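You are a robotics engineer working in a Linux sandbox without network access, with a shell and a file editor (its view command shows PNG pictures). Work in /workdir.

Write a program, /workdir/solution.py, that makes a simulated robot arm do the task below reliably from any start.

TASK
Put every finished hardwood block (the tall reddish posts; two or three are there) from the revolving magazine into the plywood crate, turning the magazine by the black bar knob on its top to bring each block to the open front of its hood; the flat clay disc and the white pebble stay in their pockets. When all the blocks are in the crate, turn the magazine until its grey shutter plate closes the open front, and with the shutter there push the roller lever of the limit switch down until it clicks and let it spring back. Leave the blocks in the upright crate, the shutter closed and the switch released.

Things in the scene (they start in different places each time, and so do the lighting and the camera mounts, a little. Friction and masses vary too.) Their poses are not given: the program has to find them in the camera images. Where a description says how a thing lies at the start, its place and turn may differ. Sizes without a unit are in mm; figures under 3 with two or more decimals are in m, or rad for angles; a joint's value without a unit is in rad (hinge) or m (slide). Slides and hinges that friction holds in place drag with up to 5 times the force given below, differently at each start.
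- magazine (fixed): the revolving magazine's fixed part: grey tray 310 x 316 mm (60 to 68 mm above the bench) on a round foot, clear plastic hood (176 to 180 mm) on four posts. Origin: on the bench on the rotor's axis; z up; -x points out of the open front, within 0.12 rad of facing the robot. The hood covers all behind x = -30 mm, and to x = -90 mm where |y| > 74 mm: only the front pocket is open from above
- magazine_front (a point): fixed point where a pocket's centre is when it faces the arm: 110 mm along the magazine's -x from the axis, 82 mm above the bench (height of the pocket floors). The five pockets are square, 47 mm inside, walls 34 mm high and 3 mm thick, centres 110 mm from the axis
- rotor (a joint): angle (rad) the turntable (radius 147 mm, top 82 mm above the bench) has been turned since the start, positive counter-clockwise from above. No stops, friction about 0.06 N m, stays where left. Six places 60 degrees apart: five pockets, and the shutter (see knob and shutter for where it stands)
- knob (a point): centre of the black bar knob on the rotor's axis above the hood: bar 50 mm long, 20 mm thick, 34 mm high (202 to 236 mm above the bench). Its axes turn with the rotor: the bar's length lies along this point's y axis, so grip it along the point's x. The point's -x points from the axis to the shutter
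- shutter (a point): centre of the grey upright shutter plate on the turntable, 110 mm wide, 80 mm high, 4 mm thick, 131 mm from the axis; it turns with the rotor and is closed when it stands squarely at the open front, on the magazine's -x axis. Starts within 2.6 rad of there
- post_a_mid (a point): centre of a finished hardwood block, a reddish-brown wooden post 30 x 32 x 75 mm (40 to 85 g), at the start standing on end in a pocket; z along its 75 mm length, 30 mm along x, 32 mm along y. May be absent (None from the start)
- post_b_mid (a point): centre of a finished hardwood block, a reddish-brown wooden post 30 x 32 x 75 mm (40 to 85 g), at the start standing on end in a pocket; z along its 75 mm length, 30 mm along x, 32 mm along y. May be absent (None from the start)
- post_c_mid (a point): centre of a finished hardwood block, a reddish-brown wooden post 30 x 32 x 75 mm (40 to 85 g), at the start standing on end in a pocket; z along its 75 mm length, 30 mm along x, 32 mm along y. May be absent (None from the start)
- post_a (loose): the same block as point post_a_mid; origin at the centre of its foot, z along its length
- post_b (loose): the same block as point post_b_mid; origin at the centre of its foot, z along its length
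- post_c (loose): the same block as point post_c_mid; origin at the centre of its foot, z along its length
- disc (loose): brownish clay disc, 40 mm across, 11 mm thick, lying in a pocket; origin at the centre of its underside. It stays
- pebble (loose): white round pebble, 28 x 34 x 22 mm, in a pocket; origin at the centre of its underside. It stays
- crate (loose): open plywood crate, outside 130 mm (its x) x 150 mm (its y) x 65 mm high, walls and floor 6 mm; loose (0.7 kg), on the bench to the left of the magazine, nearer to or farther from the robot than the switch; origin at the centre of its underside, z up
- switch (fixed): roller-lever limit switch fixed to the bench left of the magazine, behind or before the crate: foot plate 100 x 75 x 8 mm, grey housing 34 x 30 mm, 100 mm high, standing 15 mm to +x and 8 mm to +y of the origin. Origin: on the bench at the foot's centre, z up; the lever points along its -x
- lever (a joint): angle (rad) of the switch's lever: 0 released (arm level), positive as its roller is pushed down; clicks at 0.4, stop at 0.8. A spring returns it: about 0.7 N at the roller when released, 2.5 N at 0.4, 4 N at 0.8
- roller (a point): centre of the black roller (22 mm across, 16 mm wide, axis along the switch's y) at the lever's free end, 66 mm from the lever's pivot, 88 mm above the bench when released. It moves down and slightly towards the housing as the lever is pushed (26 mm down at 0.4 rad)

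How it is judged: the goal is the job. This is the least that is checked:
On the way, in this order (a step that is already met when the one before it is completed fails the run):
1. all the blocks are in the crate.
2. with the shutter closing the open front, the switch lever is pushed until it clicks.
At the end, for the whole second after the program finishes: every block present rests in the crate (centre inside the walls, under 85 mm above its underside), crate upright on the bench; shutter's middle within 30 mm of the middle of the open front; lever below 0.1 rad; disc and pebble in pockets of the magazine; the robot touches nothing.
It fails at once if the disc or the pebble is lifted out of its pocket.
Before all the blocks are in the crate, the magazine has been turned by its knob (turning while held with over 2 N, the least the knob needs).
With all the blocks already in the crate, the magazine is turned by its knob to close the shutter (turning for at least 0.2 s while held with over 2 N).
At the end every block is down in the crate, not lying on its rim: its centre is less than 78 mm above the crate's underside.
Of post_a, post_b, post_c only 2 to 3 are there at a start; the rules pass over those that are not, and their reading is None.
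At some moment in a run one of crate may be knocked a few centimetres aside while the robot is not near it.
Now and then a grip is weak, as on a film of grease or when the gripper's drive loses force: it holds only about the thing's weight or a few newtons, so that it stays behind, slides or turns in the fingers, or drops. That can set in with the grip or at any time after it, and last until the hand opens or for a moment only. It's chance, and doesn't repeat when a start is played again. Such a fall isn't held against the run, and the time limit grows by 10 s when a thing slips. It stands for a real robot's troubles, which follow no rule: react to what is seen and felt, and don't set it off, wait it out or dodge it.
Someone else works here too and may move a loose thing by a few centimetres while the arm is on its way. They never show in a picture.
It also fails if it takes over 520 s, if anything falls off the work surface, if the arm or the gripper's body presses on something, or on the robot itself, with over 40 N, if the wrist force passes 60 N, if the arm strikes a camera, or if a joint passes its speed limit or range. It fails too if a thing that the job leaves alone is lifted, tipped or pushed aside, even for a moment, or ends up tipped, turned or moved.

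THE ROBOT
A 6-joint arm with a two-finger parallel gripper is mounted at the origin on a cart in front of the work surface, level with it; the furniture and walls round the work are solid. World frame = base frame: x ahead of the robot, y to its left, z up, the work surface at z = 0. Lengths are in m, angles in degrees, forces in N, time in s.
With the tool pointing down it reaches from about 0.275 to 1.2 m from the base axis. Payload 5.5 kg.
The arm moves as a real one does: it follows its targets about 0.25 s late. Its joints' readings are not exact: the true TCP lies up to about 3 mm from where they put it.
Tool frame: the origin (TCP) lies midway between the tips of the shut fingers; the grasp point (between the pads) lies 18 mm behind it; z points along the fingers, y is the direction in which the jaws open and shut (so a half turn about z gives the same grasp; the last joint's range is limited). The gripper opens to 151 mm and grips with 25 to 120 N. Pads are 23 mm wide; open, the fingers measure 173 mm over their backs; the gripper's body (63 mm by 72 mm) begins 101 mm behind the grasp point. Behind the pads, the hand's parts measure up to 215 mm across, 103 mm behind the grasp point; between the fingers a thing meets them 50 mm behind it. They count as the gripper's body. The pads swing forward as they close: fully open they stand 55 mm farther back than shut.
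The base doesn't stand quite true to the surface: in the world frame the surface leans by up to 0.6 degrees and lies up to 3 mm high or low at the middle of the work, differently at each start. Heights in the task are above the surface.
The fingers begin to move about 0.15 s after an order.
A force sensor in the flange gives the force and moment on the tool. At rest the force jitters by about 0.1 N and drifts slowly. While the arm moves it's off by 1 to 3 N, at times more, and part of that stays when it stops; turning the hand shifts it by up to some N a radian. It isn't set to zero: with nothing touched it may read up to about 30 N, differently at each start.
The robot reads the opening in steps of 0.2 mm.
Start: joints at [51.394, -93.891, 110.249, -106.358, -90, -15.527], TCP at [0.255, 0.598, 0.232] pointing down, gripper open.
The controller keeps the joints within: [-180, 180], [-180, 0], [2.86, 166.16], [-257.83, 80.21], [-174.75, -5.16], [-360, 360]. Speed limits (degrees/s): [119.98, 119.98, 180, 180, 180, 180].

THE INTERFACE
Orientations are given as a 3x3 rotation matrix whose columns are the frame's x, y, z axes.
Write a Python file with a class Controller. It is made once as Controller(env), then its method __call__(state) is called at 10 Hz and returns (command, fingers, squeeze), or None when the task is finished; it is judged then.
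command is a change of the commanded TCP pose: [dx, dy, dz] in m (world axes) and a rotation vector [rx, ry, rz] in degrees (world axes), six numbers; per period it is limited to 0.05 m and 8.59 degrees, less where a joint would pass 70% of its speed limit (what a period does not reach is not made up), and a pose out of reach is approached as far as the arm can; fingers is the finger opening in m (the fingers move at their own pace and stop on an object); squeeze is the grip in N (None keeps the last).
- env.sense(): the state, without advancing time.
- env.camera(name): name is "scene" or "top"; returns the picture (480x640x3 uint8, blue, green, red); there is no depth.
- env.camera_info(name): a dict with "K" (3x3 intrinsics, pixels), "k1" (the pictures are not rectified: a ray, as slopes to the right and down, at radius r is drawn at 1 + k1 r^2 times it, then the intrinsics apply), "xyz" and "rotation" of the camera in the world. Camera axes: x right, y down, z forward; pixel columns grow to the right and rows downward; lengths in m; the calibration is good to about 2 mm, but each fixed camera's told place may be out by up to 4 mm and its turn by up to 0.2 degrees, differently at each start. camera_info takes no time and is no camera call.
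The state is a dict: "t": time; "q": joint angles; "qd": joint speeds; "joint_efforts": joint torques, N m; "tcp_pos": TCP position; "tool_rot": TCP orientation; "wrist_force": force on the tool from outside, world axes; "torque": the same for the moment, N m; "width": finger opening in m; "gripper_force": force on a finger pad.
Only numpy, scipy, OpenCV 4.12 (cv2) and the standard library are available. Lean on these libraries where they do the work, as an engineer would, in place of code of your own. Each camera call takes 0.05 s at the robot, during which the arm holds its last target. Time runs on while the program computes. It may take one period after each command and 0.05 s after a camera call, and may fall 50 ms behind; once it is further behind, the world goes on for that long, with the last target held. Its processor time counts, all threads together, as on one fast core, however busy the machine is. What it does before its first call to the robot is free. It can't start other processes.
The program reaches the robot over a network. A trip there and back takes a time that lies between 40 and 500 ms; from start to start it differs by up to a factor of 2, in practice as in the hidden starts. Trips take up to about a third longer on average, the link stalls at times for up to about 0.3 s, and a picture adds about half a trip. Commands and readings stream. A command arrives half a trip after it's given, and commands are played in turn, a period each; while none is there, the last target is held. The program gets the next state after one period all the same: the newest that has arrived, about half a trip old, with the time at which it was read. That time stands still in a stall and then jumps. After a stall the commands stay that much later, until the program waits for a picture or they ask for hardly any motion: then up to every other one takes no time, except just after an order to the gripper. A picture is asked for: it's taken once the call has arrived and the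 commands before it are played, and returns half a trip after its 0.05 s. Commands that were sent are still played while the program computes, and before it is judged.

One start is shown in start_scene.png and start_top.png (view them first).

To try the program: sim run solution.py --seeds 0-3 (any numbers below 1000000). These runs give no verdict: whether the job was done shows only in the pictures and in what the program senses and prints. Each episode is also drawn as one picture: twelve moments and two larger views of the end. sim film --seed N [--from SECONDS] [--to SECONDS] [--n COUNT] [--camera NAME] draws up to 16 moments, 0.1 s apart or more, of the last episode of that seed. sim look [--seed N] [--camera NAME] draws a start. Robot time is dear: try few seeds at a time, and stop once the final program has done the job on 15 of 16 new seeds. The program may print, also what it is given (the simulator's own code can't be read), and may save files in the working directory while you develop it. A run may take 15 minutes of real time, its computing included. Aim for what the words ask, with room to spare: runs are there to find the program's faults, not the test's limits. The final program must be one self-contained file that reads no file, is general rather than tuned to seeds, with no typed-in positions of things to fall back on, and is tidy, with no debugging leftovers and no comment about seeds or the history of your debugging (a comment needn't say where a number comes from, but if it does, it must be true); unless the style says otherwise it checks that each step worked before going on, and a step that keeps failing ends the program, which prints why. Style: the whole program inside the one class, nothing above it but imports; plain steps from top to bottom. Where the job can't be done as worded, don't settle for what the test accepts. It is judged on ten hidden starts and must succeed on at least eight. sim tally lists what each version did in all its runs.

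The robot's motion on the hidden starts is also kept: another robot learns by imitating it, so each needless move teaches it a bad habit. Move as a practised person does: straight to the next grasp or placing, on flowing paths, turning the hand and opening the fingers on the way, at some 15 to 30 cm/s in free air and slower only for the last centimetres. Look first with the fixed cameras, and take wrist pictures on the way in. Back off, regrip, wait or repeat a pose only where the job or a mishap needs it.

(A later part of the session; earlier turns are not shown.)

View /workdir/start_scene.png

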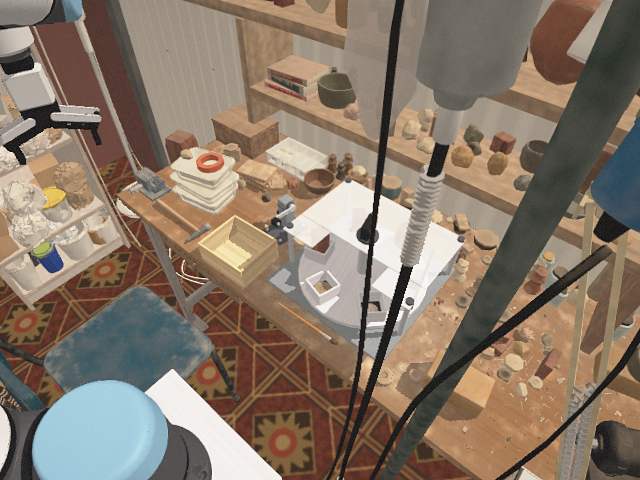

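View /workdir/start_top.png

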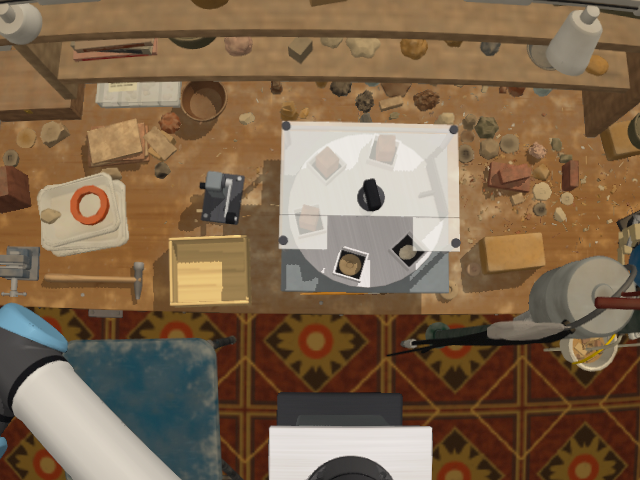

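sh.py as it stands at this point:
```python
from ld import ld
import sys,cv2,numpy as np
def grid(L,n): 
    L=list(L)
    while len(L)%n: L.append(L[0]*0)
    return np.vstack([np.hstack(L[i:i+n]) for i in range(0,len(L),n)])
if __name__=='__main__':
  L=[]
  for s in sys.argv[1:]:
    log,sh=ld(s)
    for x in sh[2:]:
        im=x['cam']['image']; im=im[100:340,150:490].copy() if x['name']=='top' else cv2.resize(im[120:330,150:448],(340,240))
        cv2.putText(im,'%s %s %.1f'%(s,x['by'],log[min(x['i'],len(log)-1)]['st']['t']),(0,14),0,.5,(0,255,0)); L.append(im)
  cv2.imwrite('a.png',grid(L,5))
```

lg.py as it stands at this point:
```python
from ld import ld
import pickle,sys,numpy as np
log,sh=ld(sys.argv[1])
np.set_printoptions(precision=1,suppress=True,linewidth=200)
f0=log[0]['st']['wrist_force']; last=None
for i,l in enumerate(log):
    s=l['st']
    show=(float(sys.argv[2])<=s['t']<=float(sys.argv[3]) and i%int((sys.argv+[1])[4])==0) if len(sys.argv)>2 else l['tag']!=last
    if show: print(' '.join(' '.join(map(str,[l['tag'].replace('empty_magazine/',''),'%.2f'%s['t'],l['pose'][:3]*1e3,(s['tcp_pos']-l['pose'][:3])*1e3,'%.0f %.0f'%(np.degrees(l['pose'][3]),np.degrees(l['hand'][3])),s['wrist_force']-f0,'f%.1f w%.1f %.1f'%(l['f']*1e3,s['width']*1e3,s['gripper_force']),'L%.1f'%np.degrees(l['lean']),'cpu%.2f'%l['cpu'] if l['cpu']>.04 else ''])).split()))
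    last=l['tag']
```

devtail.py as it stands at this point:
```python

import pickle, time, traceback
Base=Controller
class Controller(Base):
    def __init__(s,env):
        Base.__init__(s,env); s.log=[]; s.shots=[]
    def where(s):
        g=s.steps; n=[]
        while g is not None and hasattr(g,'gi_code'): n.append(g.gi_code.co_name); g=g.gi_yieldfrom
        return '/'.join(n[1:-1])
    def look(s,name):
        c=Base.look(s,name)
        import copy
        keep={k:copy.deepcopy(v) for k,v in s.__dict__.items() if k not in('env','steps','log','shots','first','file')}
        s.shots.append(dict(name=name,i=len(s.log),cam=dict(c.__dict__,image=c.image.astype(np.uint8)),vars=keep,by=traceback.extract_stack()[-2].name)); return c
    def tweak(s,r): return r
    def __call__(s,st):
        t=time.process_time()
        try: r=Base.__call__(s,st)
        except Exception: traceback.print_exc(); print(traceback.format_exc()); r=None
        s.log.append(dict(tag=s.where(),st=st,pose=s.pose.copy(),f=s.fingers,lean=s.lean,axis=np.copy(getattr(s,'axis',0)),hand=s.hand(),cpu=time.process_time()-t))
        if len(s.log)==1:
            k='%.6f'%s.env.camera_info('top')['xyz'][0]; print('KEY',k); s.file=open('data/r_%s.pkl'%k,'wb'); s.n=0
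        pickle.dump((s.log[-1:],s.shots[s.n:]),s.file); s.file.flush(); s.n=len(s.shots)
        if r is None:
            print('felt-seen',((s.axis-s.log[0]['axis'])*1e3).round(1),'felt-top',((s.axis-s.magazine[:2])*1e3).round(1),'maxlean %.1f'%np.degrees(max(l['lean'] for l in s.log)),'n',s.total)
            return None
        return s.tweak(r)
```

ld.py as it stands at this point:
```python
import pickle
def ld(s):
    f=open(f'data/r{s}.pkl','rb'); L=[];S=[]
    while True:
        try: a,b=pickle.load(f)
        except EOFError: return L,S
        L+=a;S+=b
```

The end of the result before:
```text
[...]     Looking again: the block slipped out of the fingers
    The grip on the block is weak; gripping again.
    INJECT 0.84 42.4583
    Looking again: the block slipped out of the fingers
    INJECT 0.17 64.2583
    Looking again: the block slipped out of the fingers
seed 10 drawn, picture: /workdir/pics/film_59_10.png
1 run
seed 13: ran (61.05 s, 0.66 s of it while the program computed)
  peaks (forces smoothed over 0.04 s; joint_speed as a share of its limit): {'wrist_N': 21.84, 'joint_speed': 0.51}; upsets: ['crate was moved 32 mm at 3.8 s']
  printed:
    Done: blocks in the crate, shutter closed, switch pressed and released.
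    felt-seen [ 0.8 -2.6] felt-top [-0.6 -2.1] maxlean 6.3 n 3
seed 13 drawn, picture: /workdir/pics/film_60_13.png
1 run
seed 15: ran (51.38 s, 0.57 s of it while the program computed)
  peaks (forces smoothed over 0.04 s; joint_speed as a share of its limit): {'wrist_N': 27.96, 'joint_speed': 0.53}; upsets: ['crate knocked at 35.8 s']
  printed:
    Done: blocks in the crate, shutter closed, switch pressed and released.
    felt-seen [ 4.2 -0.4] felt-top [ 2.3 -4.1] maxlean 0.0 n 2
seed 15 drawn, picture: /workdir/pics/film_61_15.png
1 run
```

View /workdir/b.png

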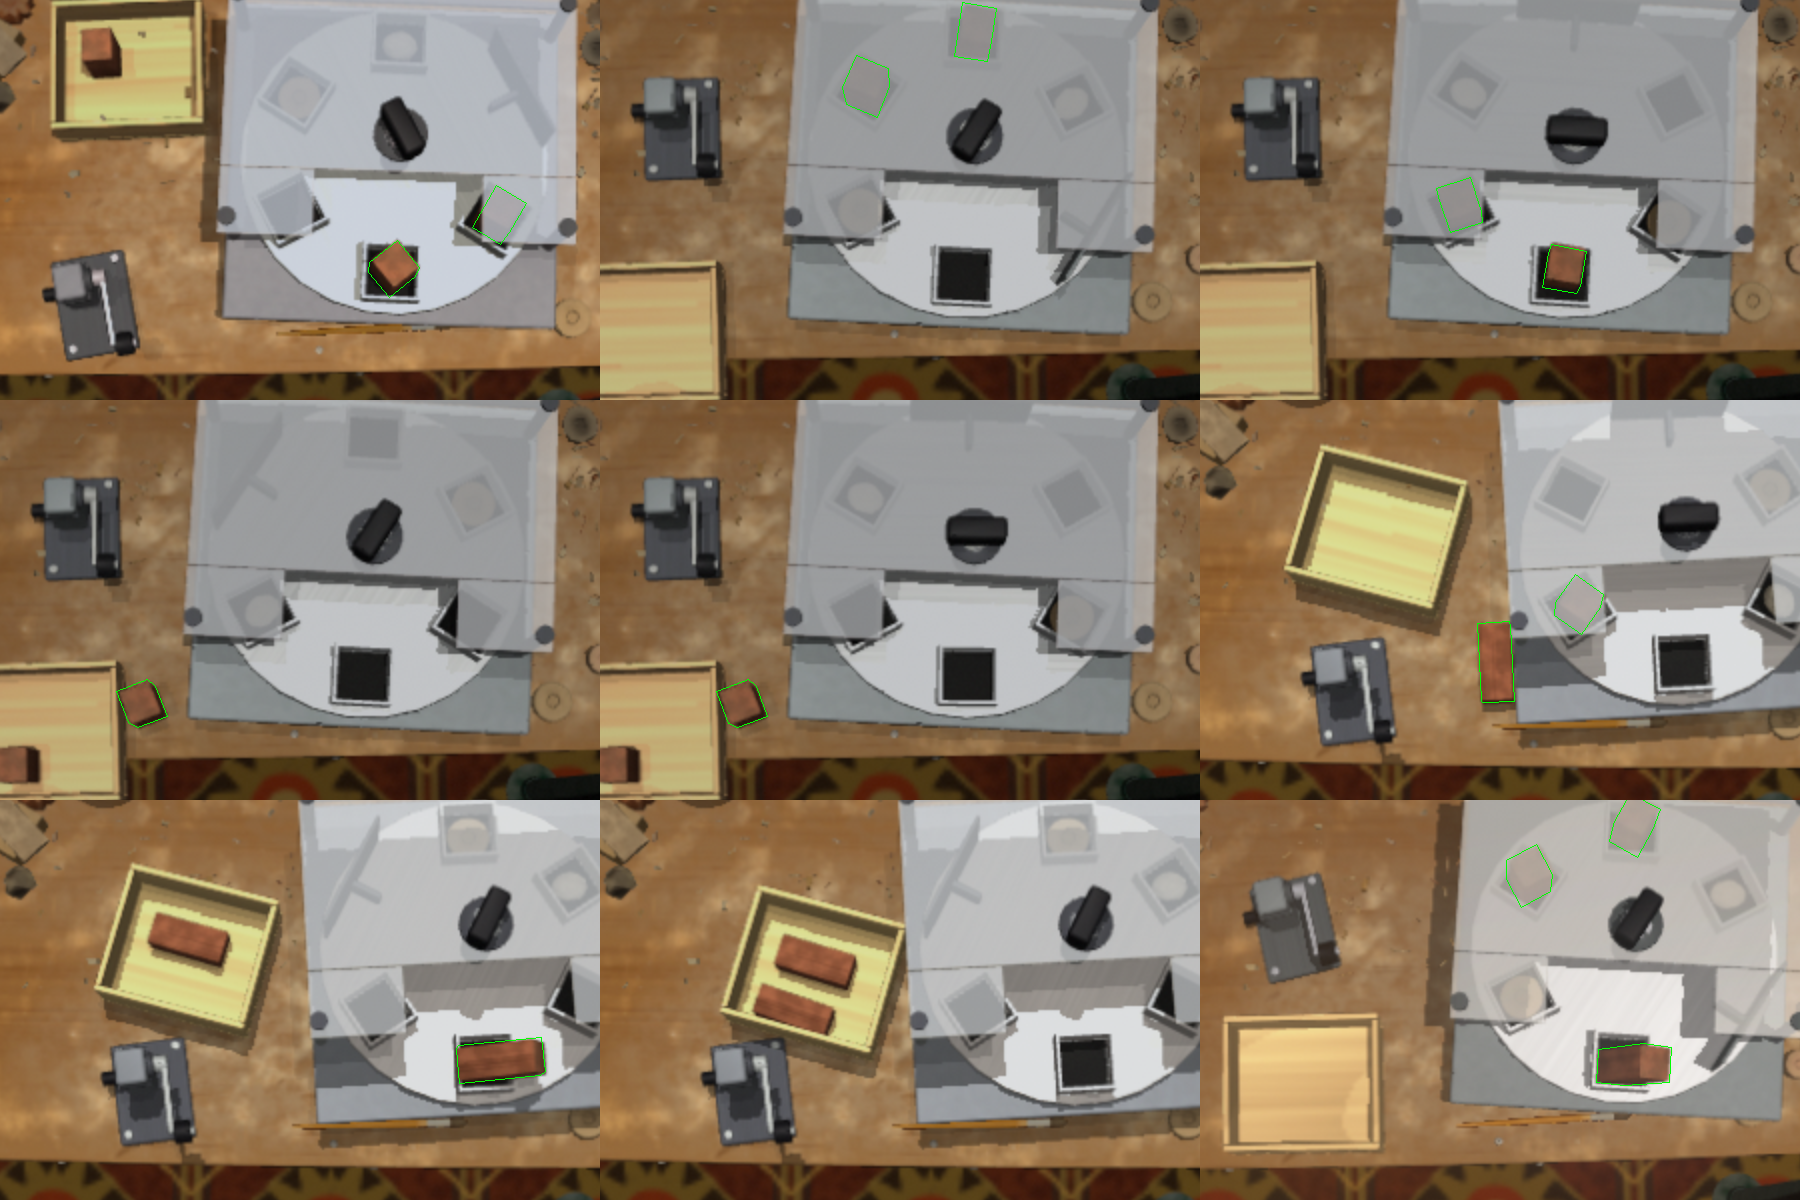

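```bash
cd /workdir; sed -i "s/'first','file'/'first_picture','file'/" devtail.py; sed -i 's/except EOFError/except Exception/' ld.py; python3 sh.py 10 13 15; python3 lg.py 10 | grep -B2 -A3 "pick/hold.*f55.0 w[23]"; wc -l solution.py; sed -n 1,500p solution.py
```

View /workdir/a.png

```text
pick/hold 37.68 [460.7 -57.8 123. ] [19.3 -3.4 65.5] 147 136 [ 2.1 -4.2 0.5] f55.0 w120.1 0.0 L0.0
pick/wait/hold 38.12 [460.7 -57.8 123. ] [ 1.2 -0.7 18.4] 147 146 [ 1.1 -4.2 0.4] f0.0 w55.0 0.0 L0.0 cpu0.10
pick/hold 39.61 [460.7 -57.8 123. ] [ 0. -0. 0.] 147 147 [ 1.9 -3.9 0.6] f55.0 w31.9 1.7 L0.0
pick/wait/hold 40.28 [460.7 -57.8 123. ] [0. 0. 0.] 147 147 [ 1.9 -4. 0.2] f0.0 w50.4 0.0 L0.0 cpu0.11
carry/move 41.20 [460.7 -57.8 126.4] [ 0.2 -0.1 -3.2] 147 147 [ 1.8 -4. 1.6] f0.0 w31.2 26.0 L0.0 cpu0.05
carry/hold 43.48 [434.3 225.6 146. ] [ 3. -18.4 73.4] 90 94 [-0. -0.2 -0.1] f0.0 w18.7 0.0 L0.0
942 solution.py
from itertools import permutations, product
from types import SimpleNamespace

import cv2
import numpy as np
from scipy.spatial.transform import Rotation


class Controller:
    """Empties the revolving magazine into the crate, closes its shutter and presses the switch.

    Lengths are in m, angles in rad. A thing's pose is (x, y, yaw) as the top camera sees it.
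    The hand points down; its pose is (x, y, z, yaw), with the jaws opening across the yaw.
    The steps are generators that yield one command a period.

    A motor hangs just over the forearm when the hand is at the knob. So the hand comes and goes
    there on the level, with the jaws wide open, which draws the pads up clear of the knob; and
    where that is not enough it leans a few degrees about its pads, taking the forearm to the left.
    """

    KNOB_Z = 0.197                              # TCP height at the knob
    EMPTY_Z = 0.22                              # TCP height at which the fingers clear the hood
    CARRY_Z = 0.25                              # TCP height at which a held block clears the hood
    BLOCK = np.array([0.0155, 0.0155, 0.0375])  # half sizes
    SLOTS = [(0.03, 0.024), (-0.03, 0.024), (0.0, -0.026)]  # places for the blocks in the crate
    LEAN_TO = np.array([0.28, 0.96, 0])         # the arm's left when it reaches for the knob
    WIDE = 0.151
    SQUEEZE = 25
    TRIES = 7

    def __init__(self, env):
        self.env = env
        self.steps = self.job()

    def __call__(self, state):
        self.state = state
        try:
            return next(self.steps, None)
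        except RuntimeError as why:
            print("Stopped:", why)
            return None

    # ------------------------------------------------------------------ the job

    def job(self):
        self.pose, self.lean, self.pitch, self.fingers = self.hand(), 0.0, 0.0, self.state["width"]
        self.first_look()
        for _ in range(self.TRIES):
            trouble = yield from self.empty_magazine()
            trouble = trouble or (yield from self.close_shutter())
            trouble = trouble or (yield from self.press_switch())
            if not trouble:
                print("Done: blocks in the crate, shutter closed, switch pressed and released.")
                return
            print("Looking again:", trouble)
            yield from self.step_aside()
            self.survey(self.look("top"))
        raise RuntimeError(f"too many tries failed; in the last, {trouble}")

    def first_look(self):
        """Find the fixed things, bring the two cameras into agreement, then find the rest."""
        self.scene_shift = np.zeros(3)
        top, scene = self.look("top"), self.look("scene")
        self.first_picture = top.image
        self.magazine = self.find_magazine(top)
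        other, _ = self.search(self.cap_score(scene), self.magazine, (0.015, 0.015, 0), (0.003, 0.003, 1))
        self.scene_shift[:2] = (self.magazine - other)[:2]
        # The rotor's axis in the arm's own coordinates; holding the knob refines it.
        self.axis = 0.55 * self.magazine[:2] + 0.45 * other[:2]
        self.axis_cov = np.eye(2) * 0.003 ** 2
        self.switch = self.find_switch(top)
        self.motor = self.find_motor(top)
        self.total, self.in_crate, self.taken = None, 0, 0
        self.survey(top)

    def survey(self, top):
        """Find the crate, the rotor's angle and the blocks that are still to be moved."""
        self.check_crate(top)
        self.rotor = self.find_rotor(top)
        clear = self.unveil(top)
        self.blocks = self.find_pocket_blocks(top, clear)
        if self.total is None:
            self.total = len(self.blocks)
            if self.total not in (2, 3):
                raise RuntimeError(f"I see {self.total} blocks in the magazine, not two or three")
        else:
            self.add_fallen_blocks(top, clear)
            if not self.blocks and self.in_crate < self.total:
                raise RuntimeError("a block is not in the crate, and I cannot see where it went")

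    def empty_magazine(self):
        while self.blocks:
            block = self.next_block()
            turn = self.wrap(self.front_angle(block) - self.rotor)
            if block.on_rotor and (abs(turn) > 0.15 if block.in_pocket else self.plan_grasp(block) is None):
                trouble = (yield from self.grip_knob(turn)) or (yield from self.turn_knob(turn))
                if trouble:
                    return trouble
            trouble = (yield from self.pick(block)) or (yield from self.carry(block)) or (yield from self.set_down())
            if trouble:
                return trouble
            self.blocks = [other for other in self.blocks if other is not block]

    def close_shutter(self):
        turn = self.wrap(self.magazine[2] - self.rotor)
        if abs(turn) < 0.06:
            return None
        trouble = yield from self.grip_knob(turn)
        if trouble:
            return trouble
        self.check_crate(self.look("top"))
        if self.in_crate < self.total:
            return "a block is missing from the crate"
        return (yield from self.turn_knob(turn))

    def press_switch(self):
        """Push the roller along its arc with shut fingers, halfway from the click to the stop."""
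        yaw = self.nearest_yaw(self.switch[2], np.pi / 2)
        lever = np.linspace(0, 0.58, 4)
        along = -0.05 + 0.066 * (1 - np.cos(lever)) - 0.011 * lever
        tips = self.place(self.switch, np.c_[along, np.full(4, -0.034), 0.099 - 0.066 * np.sin(lever)])
        arc = [self.aim(tip, yaw) for tip in tips]
        above = arc[0] + [0, 0, 0.02, 0]
        yield from self.travel(above, 0, self.EMPTY_Z)
        if self.pocket_score(self.look("top"))(self.magazine[None])[0] > 0.85:
            return "a pocket stands at the front, not the shutter"
        yield from self.move(*arc, speed=0.07)
        yield from self.arrive()
        pressed = yield from self.feel()
        yield from self.move(arc[0], above + [0, 0, 0.02, 0], speed=0.12)
        yield from self.arrive()
        if pressed - (yield from self.feel()) < 1.5:
            return "the lever's spring was not felt"

    def step_aside(self):
        """After a mishap: let go, rise, and swing to the left until the cameras see the work."""
        if self.from_knob() < 0.02:
            yield from self.release_knob()
            way = [self.pose + [0, 0.15, 0, 0]]
        else:
            self.fingers = max(self.state["width"] + 0.01, 0.04)
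            yield from self.hold(3)
            way = self.rise()
        left = max(self.crate[1], self.switch[1]) + 0.1
        yield from self.move(*way, [self.magazine[0] - 0.3, left, self.CARRY_Z, self.pose[3]])
        yield from self.hold(2)

    # ------------------------------------------------------------------ the knob

    def grip_knob(self, turn):
        yaw = self.nearest_yaw(self.rotor + np.pi / 2, np.pi, then=turn)
        goal = np.r_[self.axis, self.KNOB_Z, yaw]
        run_in = goal + (self.pose - goal) * [1, 1, 0, 1] * min(0.5, 0.12 / self.from_knob())

        def opening():
            if self.from_knob() < 0.03:
                return 0.045
            return self.WIDE if self.pose[2] > 0.11 else self.fingers

        yield from self.move(*self.rise(), run_in, goal, fingers=opening)
        yield from self.hold(3)
        for _ in range(3):
            # The knob does not give, so the fingers creep over the stretch where its place is in doubt.
            width = self.bar_width()
            for self.fingers in np.arange(width + 0.002 + 4 * self.axis_doubt(yaw + np.pi / 2), width + 0.001, -0.0005):
                yield from self.follow_knob(0)
            self.fingers = 0
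            for _ in range(15):
                yield from self.follow_knob(0)
                if self.holds_knob() and self.state["gripper_force"] > 12:
                    return None
            print("The grip on the knob is weak; gripping again.")
            self.fingers = 0.045
            yield from self.hold(4)
        return "the knob is not held squarely"

    def turn_knob(self, turn):
        """Turn, gently while the axis is in doubt, and let go. A knob that lags forces the jaws open."""
        goal, rate = self.pose[3] + turn, 0
        for _ in range(200):
            left = goal - self.pose[3]
            rate = min(rate + 0.3, 1.25, np.sqrt(5 * abs(left)), 0.0007 / self.axis_doubt(self.pose[3]))
            # The drive does not yield, so a leaning hand's opening has to follow the slanted bar's width.
            self.fingers = self.bar_width() - 0.0006
            yield from self.follow_knob(np.clip(left, -0.1 * rate, 0.1 * rate))
            if not -0.005 < self.knob_gap() < 0.008:
                break
            if abs(goal - self.hand()[3]) < 0.1 and self.knob_gap() < 0.0015:
                self.rotor_turned(turn)
                yield from self.follow_knob(goal - self.pose[3])
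                return (yield from self.release_knob())
        return "the knob slipped"

    def release_knob(self):
        held, self.fingers = self.state["width"], self.WIDE
        yield from self.hold(4)
        if not (yield from self.wait(lambda: self.state["width"] > min(held + 0.003, 0.1), 30)):
            raise RuntimeError("the fingers do not open")

    def follow_knob(self, turn):
        """One period on the knob. The hand is drawn to it along the jaws; a Kalman filter takes that in."""
        hand = self.hand()
        bar, jaws = self.heading(hand[3]), self.heading(hand[3] + np.pi / 2)
        slide = 0
        if self.holds_knob():
            gain = self.axis_cov @ jaws / (jaws @ self.axis_cov @ jaws + 0.0003 ** 2)
            self.axis = self.axis + gain * (jaws @ (hand[:2] - self.axis))
            self.axis_cov = self.axis_cov - np.outer(gain, jaws @ self.axis_cov) + np.eye(2) * 0.00005 ** 2
            slide = bar @ (hand[:2] - self.axis)
        elif self.state["gripper_force"] > 0.5 and self.state["width"] < 0.035:
            self.axis = self.axis + jaws * (jaws @ (hand[:2] - self.axis))
        yaw = self.pose[3] + turn
        yield from self.step(np.r_[self.axis + slide * self.heading(yaw), self.pose[2], yaw], self.lean, 0.0)

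    def holds_knob(self):
        return -0.004 < self.knob_gap() < 0.0005 and self.state["gripper_force"] > 2

    def bar_width(self):
        """The opening at which the hand, as it is told to stand, grips the bar."""
        return 0.0192 + 0.027 * self.lean * abs(self.LEAN_TO[:2] @ self.heading(self.pose[3] + np.pi / 2))

    def knob_gap(self):
        """How much wider the jaws stand than the bar, allowing for the hand's lean."""
        return self.state["width"] - 0.02 - 0.031 * abs(self.state["tool_rot"][2, 1])

    def axis_doubt(self, direction):
        return np.sqrt(self.heading(direction) @ self.axis_cov @ self.heading(direction))

    def rotor_turned(self, turn):
        self.rotor += turn
        spin, pivot = Rotation.from_euler("z", turn), np.r_[self.magazine[:2], 0]
        for block in self.blocks:
            if block.on_rotor:
                block.centre, block.axes = pivot + spin.apply(block.centre - pivot), spin.apply(block.axes)

    def front_angle(self, block):
        """The rotor's yaw at which the block stands at the open front."""
        x, y = self.local(self.magazine, block.centre)
        return self.rotor - np.arctan2(-y, -x)

    def next_block(self):
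        """A fallen block first, else the order that takes the least turning, closing included."""
        def turning(order):
            angles = [self.rotor, *map(self.front_angle, order), self.magazine[2]]
            turns = np.abs(self.wrap(np.diff(angles)))
            return order[0].in_pocket, turns.sum() + 3 * (turns[0] > 0.15)
        return min(permutations(self.blocks), key=turning)[0]

    # ------------------------------------------------------------------ the blocks

    def pick(self, block):
        """Grip the block, looking into the crate while the fingers close."""
        self.grasp = grasp = self.plan_grasp(block)
        if grasp is None:
            raise RuntimeError("a block lies where the fingers cannot reach it")
        z = max(self.CARRY_Z, grasp.tip[2] + 0.08)
        yield from self.travel(self.aim(grasp.tip, grasp.yaw), grasp.opening, z, grasp.pitch)
        yield from self.hold(1)
        if not block.in_pocket or self.axis_doubt(grasp.yaw + np.pi / 2) > 0.002:
            for self.fingers in np.arange(grasp.opening - 0.008, grasp.width, -0.003):
                yield from self.hold(1)
        crate_in_view = self.local(self.magazine, block.centre)[1] < 0.06 and not grasp.pitch
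        for _ in range(3):
            self.fingers = 0
            yield from self.hold(3)
            if crate_in_view:
                self.check_crate(self.look("top"))
            firm = yield from self.wait(lambda: self.state["gripper_force"] > 10, 7 if crate_in_view else 15)
            if self.hand_empty():
                return "the fingers missed the block"
            if firm:
                return None
            print("The grip on the block is weak; gripping again.")
            self.fingers = grasp.opening
            yield from self.hold(4)
        return "the grip on the block stays weak"

    def carry(self, block):
        """Bring the block to just above its place, and make sure that the crate is still there."""
        hang = -self.held_corners(block)[:, 2].min()
        out = self.level(self.pose, max(self.CARRY_Z, self.pose[2] + 0.06), self.pitch)
        if block.in_pocket:
            out[0] -= np.clip(0.028 - self.motor_gap(out[None], 0)[0], 0, 0.03)
        way = [self.level(self.pose, (self.pose[2] + out[2]) / 2, self.pitch), out]
        for _ in range(4):
            self.drop = self.plan_release(block)
            hover = self.level(self.drop, hang + (0.105 if self.stowed.any() else 0.08))
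            if way:
                way.append(self.level(hover, self.CARRY_Z))
            yield from self.move(*way, hover, unless=self.hand_empty)
            yield from self.hold(2)
            if self.hand_empty():
                return "the block slipped out of the fingers"
            crate = self.track_crate(self.look("scene"))
            if np.linalg.norm((crate - self.crate) * [1, 1, 0.07]) < 0.008:
                return None
            print("The crate has moved.")
            self.crate, way = crate, []
            if self.stowed.any():  # the blocks in it may have shifted: clear the top camera's view
                back = self.aim(self.place(self.magazine, (-0.11, 0.04, self.CARRY_Z))[0], self.pose[3])
                yield from self.move(self.level(self.pose, self.CARRY_Z), back)
                yield from self.hold(2)
                self.check_crate(self.look("top"))
                way = [back]
        return "the crate does not stay in place"

    def set_down(self):
        """Lower with an eased grip, so that a block that hangs low slides up rather than jams, and let go."""
        width = self.state["width"]
        yield from self.move(self.drop, speed=0.15, unless=self.hand_empty,
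                             fingers=lambda: width + 0.00045 if self.pose[2] < self.drop[2] + 0.045 else 0)
        down = yield from self.wait(lambda: self.hand_empty() or self.hand()[2] < self.drop[2] + 0.02, 25)
        if self.hand_empty():
            return "the block slipped out of the fingers"
        if not down:
            return "the block does not go down into the crate"
        self.fingers = width + 0.01
        yield from self.hold(2)

    def hand_empty(self):
        return self.state["width"] < 0.025

    def plan_grasp(self, block):
        """The plainest grasp that leaves the hand room, or None if nothing fits."""
        flattest, middle, steep = sorted(block.axes, key=lambda axis: abs(axis[2]) / np.linalg.norm(axis))
        top = np.r_[block.centre[:2], block.centre[2] + steep @ steep / abs(steep[2])]
        sides = [(flattest, middle), (middle, flattest)][:2 if abs(middle[2]) < 0.003 else 1]
        rooms = [(0.006, 0.024), (0.002, 0.014)]  # round the hand; between the jaws and the block
        tricks = [(0, 0, 0)] if block.in_pocket else list(product(
            (0, -0.4, 0.4, -0.75, 0.75), (0, -0.17, 0.17, -0.35, 0.35, -0.5, 0.5), (0, -0.25, 0.25)))
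        options = []
        for (across, along), (margin, spare), (shift, pitch, skew) in product(sides, rooms, tricks):
            yaw = self.nearest_yaw(np.arctan2(across[1], across[0]) + np.pi / 2 + skew, np.pi)
            width = 2 * np.linalg.norm(across) + 0.025 * abs(skew)
            cost = abs(shift) + 3 * abs(pitch) + 3 * abs(skew) + 20 * width - 300 * margin
            if block.in_pocket:  # jaws that point past the knob can narrow on the way from it
                cost -= 30 * abs(self.local(np.r_[top[:2], yaw], self.magazine)[0])
            options.append(SimpleNamespace(cost=cost, tip=top + shift * along - [0, 0, 0.034], yaw=yaw, pitch=pitch,
                                           width=width, opening=width + spare, margin=margin))
        storeys = [self.height_map(storey) for storey in (1, 2, 3)]
        maps = {margin: [self.widen(heights, margin) for heights in storeys] for margin, _ in rooms}
        for grasp in sorted(options, key=lambda option: option.cost):
            short = self.shortfall(block, grasp, maps[grasp.margin])
            if short < 0.02:
                grasp.tip[2] += short
                return grasp
        return None

    def shortfall(self, block, grasp, maps):
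        """How much higher than planned the hand must stay when it comes and goes along its own axis."""
        pose = np.r_[grasp.tip, grasp.yaw]
        for z in (grasp.tip[2], self.CARRY_Z):
            wrist = self.level(self.level(pose, z + 0.37, grasp.pitch), z)
            if grasp.pitch and not (0.34 < np.hypot(*wrist[:2]) < 0.8 and self.motor_gap(wrist[None], 0)[0] > 0.03
                                    and wrist[0] < self.magazine[0] + 0.12):
                return np.inf
        hand = self.place(pose[[0, 1, 3]], self.hand_shape(grasp.opening, grasp.pitch)) + [0, 0, pose[2]]
        storey = np.digitize(hand[:, 2], (0.035, 0.15))  # low points can pass under the tray or the hood
        short = (np.choose(storey, [self.heights_at(heights, hand[None])[0] for heights in maps]) - hand[:, 2]).max()
        for z, heights in ((0.058, maps[1]), (0.174, maps[2])):
            lifted = [self.level(np.r_[corner, grasp.yaw], z, grasp.pitch) for corner in self.corners(block, 0.85)]
            if block.centre[2] < z and self.heights_at(heights, np.array([lifted])).max() > z + 0.0075:
                return np.inf
        return max(short, 0)

    @staticmethod
    def corners(block, scale=1.0):
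        return block.centre + np.array(list(product((-scale, scale), repeat=3))) @ block.axes

    def held_corners(self, block):
        """The block's corners relative to the hand that holds it."""
        place, turn = self.tool(np.r_[self.grasp.tip, self.grasp.yaw], 0, self.grasp.pitch)
        return turn.inv().apply(self.corners(block) - place)

    def plan_release(self, block):
        """The hand's pose that sets the held block on the crate's floor with room all round."""
        corners = self.held_corners(block)
        (x0, y0, z0), (x1, y1, _) = corners.min(0), corners.max(0)
        outline = self.frame((x0 + x1) / 2, (y0 + y1) / 2, z0 - 0.002, (x1 - x0) / 2, (y1 - y0) / 2, n=8)
        shape = np.vstack([outline, self.hand_shape(self.state["width"] + 0.01)])
        spots = np.mgrid[-0.042:0.043:0.006, -0.048:0.049:0.006, 0:2].reshape(3, -1).T
        poses = np.c_[self.place(self.crate, spots)[:, :2], self.crate[2] + spots[:, 2] * np.pi / 2]
        slot = self.SLOTS[self.total - len(self.blocks)]
        detour = 0.05 * np.linalg.norm(spots[:, :2] - slot, axis=1) + 0.001 * spots[:, 2]
        ground, options = self.height_map(), []
        for margin in (0.01, 0.006, 0.002):
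            under = self.heights_at(self.widen(ground, margin), self.place(poses, shape))
            z = (under - shape[:, 2]).max(1)
            cost = 0.3 * z + detour - margin + 0.01 * (under[:, :len(outline)] > 0.01).sum(1)
            options.append((cost.min(), *poses[cost.argmin()], z[cost.argmin()]))
        _, x, y, yaw, z = min(options)
        return self.aim((x, y, z), self.nearest_yaw(yaw, 2 * np.pi if abs(x0 + x1) > 0.01 else np.pi))

    def height_map(self, storeys=3):
        """The heights of known things on the bench grid, up to a storey: bench, turntable, hood."""
        grid = self.bench(0)

        def box(pose, x, y, half_x, half_y):
            p = self.local(pose, grid)
            return (np.abs(p[..., 0] - x) < half_x) & (np.abs(p[..., 1] - y) < half_y)

        radius = np.linalg.norm(self.local(self.magazine, grid), axis=-1)
        parts = [(box(self.crate, 0, 0, 0.065, 0.075), 0.065), (box(self.crate, 0, 0, 0.059, 0.069), 0.006),
                 (self.stowed, 0.081),
                 (box(self.switch, 0, 0, 0.05, 0.0375), 0.008), (box(self.switch, 0.015, 0.008, 0.018, 0.022), 0.105),
                 (box(self.switch, -0.015, -0.02, 0.04, 0.006) | box(self.switch, -0.05, -0.034, 0.011, 0.01), 0.1)]
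        if storeys > 1:
            shutter = box(self.pocket(0), -0.131, 0, 0.003, 0.055) | box(self.pocket(0), -0.118, 0, 0.013, 0.004)
            parts += [(self.on_tray(grid), 0.068), (radius < 0.147, 0.082), (shutter, 0.162)]
            parts += [(self.off_pocket(k, grid) < 0.0265, 0.116) for k in range(1, 6)]
        if storeys > 2:
            parts += [(self.hood_depth(grid) > 0, 0.182), (radius < 0.027, 0.236)]
        heights = np.zeros(grid.shape[:2], np.float32)
        for where, height in parts:
            heights[where] = height
        return heights

    @staticmethod
    def widen(heights, margin):
        size = 2 * round(margin / 0.002) + 1
        return cv2.dilate(heights, cv2.getStructuringElement(cv2.MORPH_ELLIPSE, (size, size)))

    def hand_shape(self, opening, pitch=0.0):
        """Points 6 mm under the fingertips, knuckles and body, relative to the TCP."""
        half = opening / 2
        rows = [(0.012, half + 0.003, 0), (0.012, half + 0.011, 0), (0.02, half + 0.012, 0.038),
                (0.02, half + 0.022, 0.038), (0.021, half + 0.033, 0.055), (0.021, half + 0.025, 0.075),
                (0.021, 0.5 * half + 0.025, 0.095), (0.032, 0.012, 0.119), (0.032, 0.04, 0.119),
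                (0.036, 0.015, 0.15), (0.036, 0.045, 0.15)]
        points = [(t * x, side * y, z - 0.006) for x, y, z in rows for side in (-1, 1) for t in (-1, -0.33, 0.33, 1)]
        place, turn = self.tool(np.zeros(4), 0, pitch)
        return place + turn.apply(points)

    @staticmethod
    def heights_at(heights, points):
        return cv2.remap(heights, np.float32((points[..., 1::-1] - [-0.3, 0.28]) / 0.002), None, cv2.INTER_NEAREST)

    # ------------------------------------------------------------------ motion

    def hand(self):
        """The hand's measured pose; the base and wrist joints tell the whole turns of its yaw."""
        rough = np.radians(self.state["q"][0] - self.state["q"][5])
        yaw = np.arctan2(*self.state["tool_rot"][1::-1, 0])
        upright = self.state["tcp_pos"] - 0.02 * (self.state["tool_rot"][:, 2] + [0, 0, 1])
        return np.r_[upright, rough + self.wrap(yaw - rough)]

    def tool(self, pose, lean, pitch):
        """The TCP's place and turn when the hand leans, and pitches about the jaws' axis, round its pads."""
        turn = (Rotation.from_rotvec(lean * np.cross([0, 0, 1], self.LEAN_TO))
                * Rotation.from_euler("ZY", [pose[3], pitch]))
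        return pose[:3] + [0, 0, 0.02] - turn.apply([0, 0, 0.02]), turn

    def motor_gap(self, poses, lean):
        """The distance between the hanging motor and the drum at the forearm's end, for each pose."""
        wrist = poses[:, :3] + [0, 0, 0.02 + 0.379 * np.cos(lean)] + 0.379 * np.sin(lean) * self.LEAN_TO
        x, y, z = wrist.T[..., None]
        base = np.arctan2(y, x) - np.arcsin(0.174 / np.hypot(x, y))
        dx, dy, dz = self.motor[:, 0] - x, self.motor[:, 1] - y, self.motor[:, 2] - z
        radial = np.hypot(dx * np.cos(base) + dy * np.sin(base) + 0.12, dz) - 0.03
        axial = dx * np.sin(base) - dy * np.cos(base) - 0.178
        return np.hypot(np.maximum(radial, 0), np.maximum(axial, 0)).min(1, initial=1) - 0.02

    def leans(self, poses):
        """The least lean that keeps the forearm 1 cm off the motor, eased in and out along a path."""
        choices = np.linspace(0, 0.25, 26)
        gaps = np.array([self.motor_gap(poses, lean) for lean in choices])
        need = np.r_[self.lean, choices[np.minimum(gaps, 0.01).argmax(0)]]
        knots = [0, len(poses)]
        while True:
            eased = np.interp(np.arange(len(need)), knots, need[knots])
            if (need - eased).max() < 0.002:
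                return eased[1:]
            knots = sorted([*knots, (need - eased).argmax()])

    def aim(self, point, yaw):
        """The hand's pose for a point seen by the camera, corrected by the offset felt at the knob."""
        return np.r_[point[:2] + self.axis - self.magazine[:2], point[2], yaw]

    def nearest_yaw(self, yaw, period, then=0):
        """The equivalent yaw nearest to the hand's that leaves the wrist room to turn on by `then`."""
        options = yaw + period * np.arange(-12, 13)
        options = options[(np.abs(options) < 5.3) & (np.abs(options + then) < 5.3)]
        return options[np.abs(options - self.pose[3]).argmin()]

    def from_knob(self):
        return np.linalg.norm(self.pose[:2] - self.axis)

    def level(self, pose, z, pitch=0.0):
        """The pose moved along the hand's axis to the height z."""
        return np.r_[pose[:2] + (z - pose[2]) * np.tan(pitch) * self.heading(pose[3]), z, pose[3]]

    def rise(self):
        """The way point above the hand, if it stands too low to set off."""
        return [self.level(self.pose, self.EMPTY_Z + 0.015)] if self.pose[2] < self.KNOB_Z - 0.005 else []

    def travel(self, goal, fingers, z, pitch=0.0):
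        """Across at height z and down in one sweep, setting the fingers as soon as they are past the knob."""
        def opening():
            along, across = np.abs(self.local(self.pose[[0, 1, 3]], self.axis))
            return fingers if along > 0.052 or across > 0.13 or self.pose[2] > 0.24 else self.fingers
```

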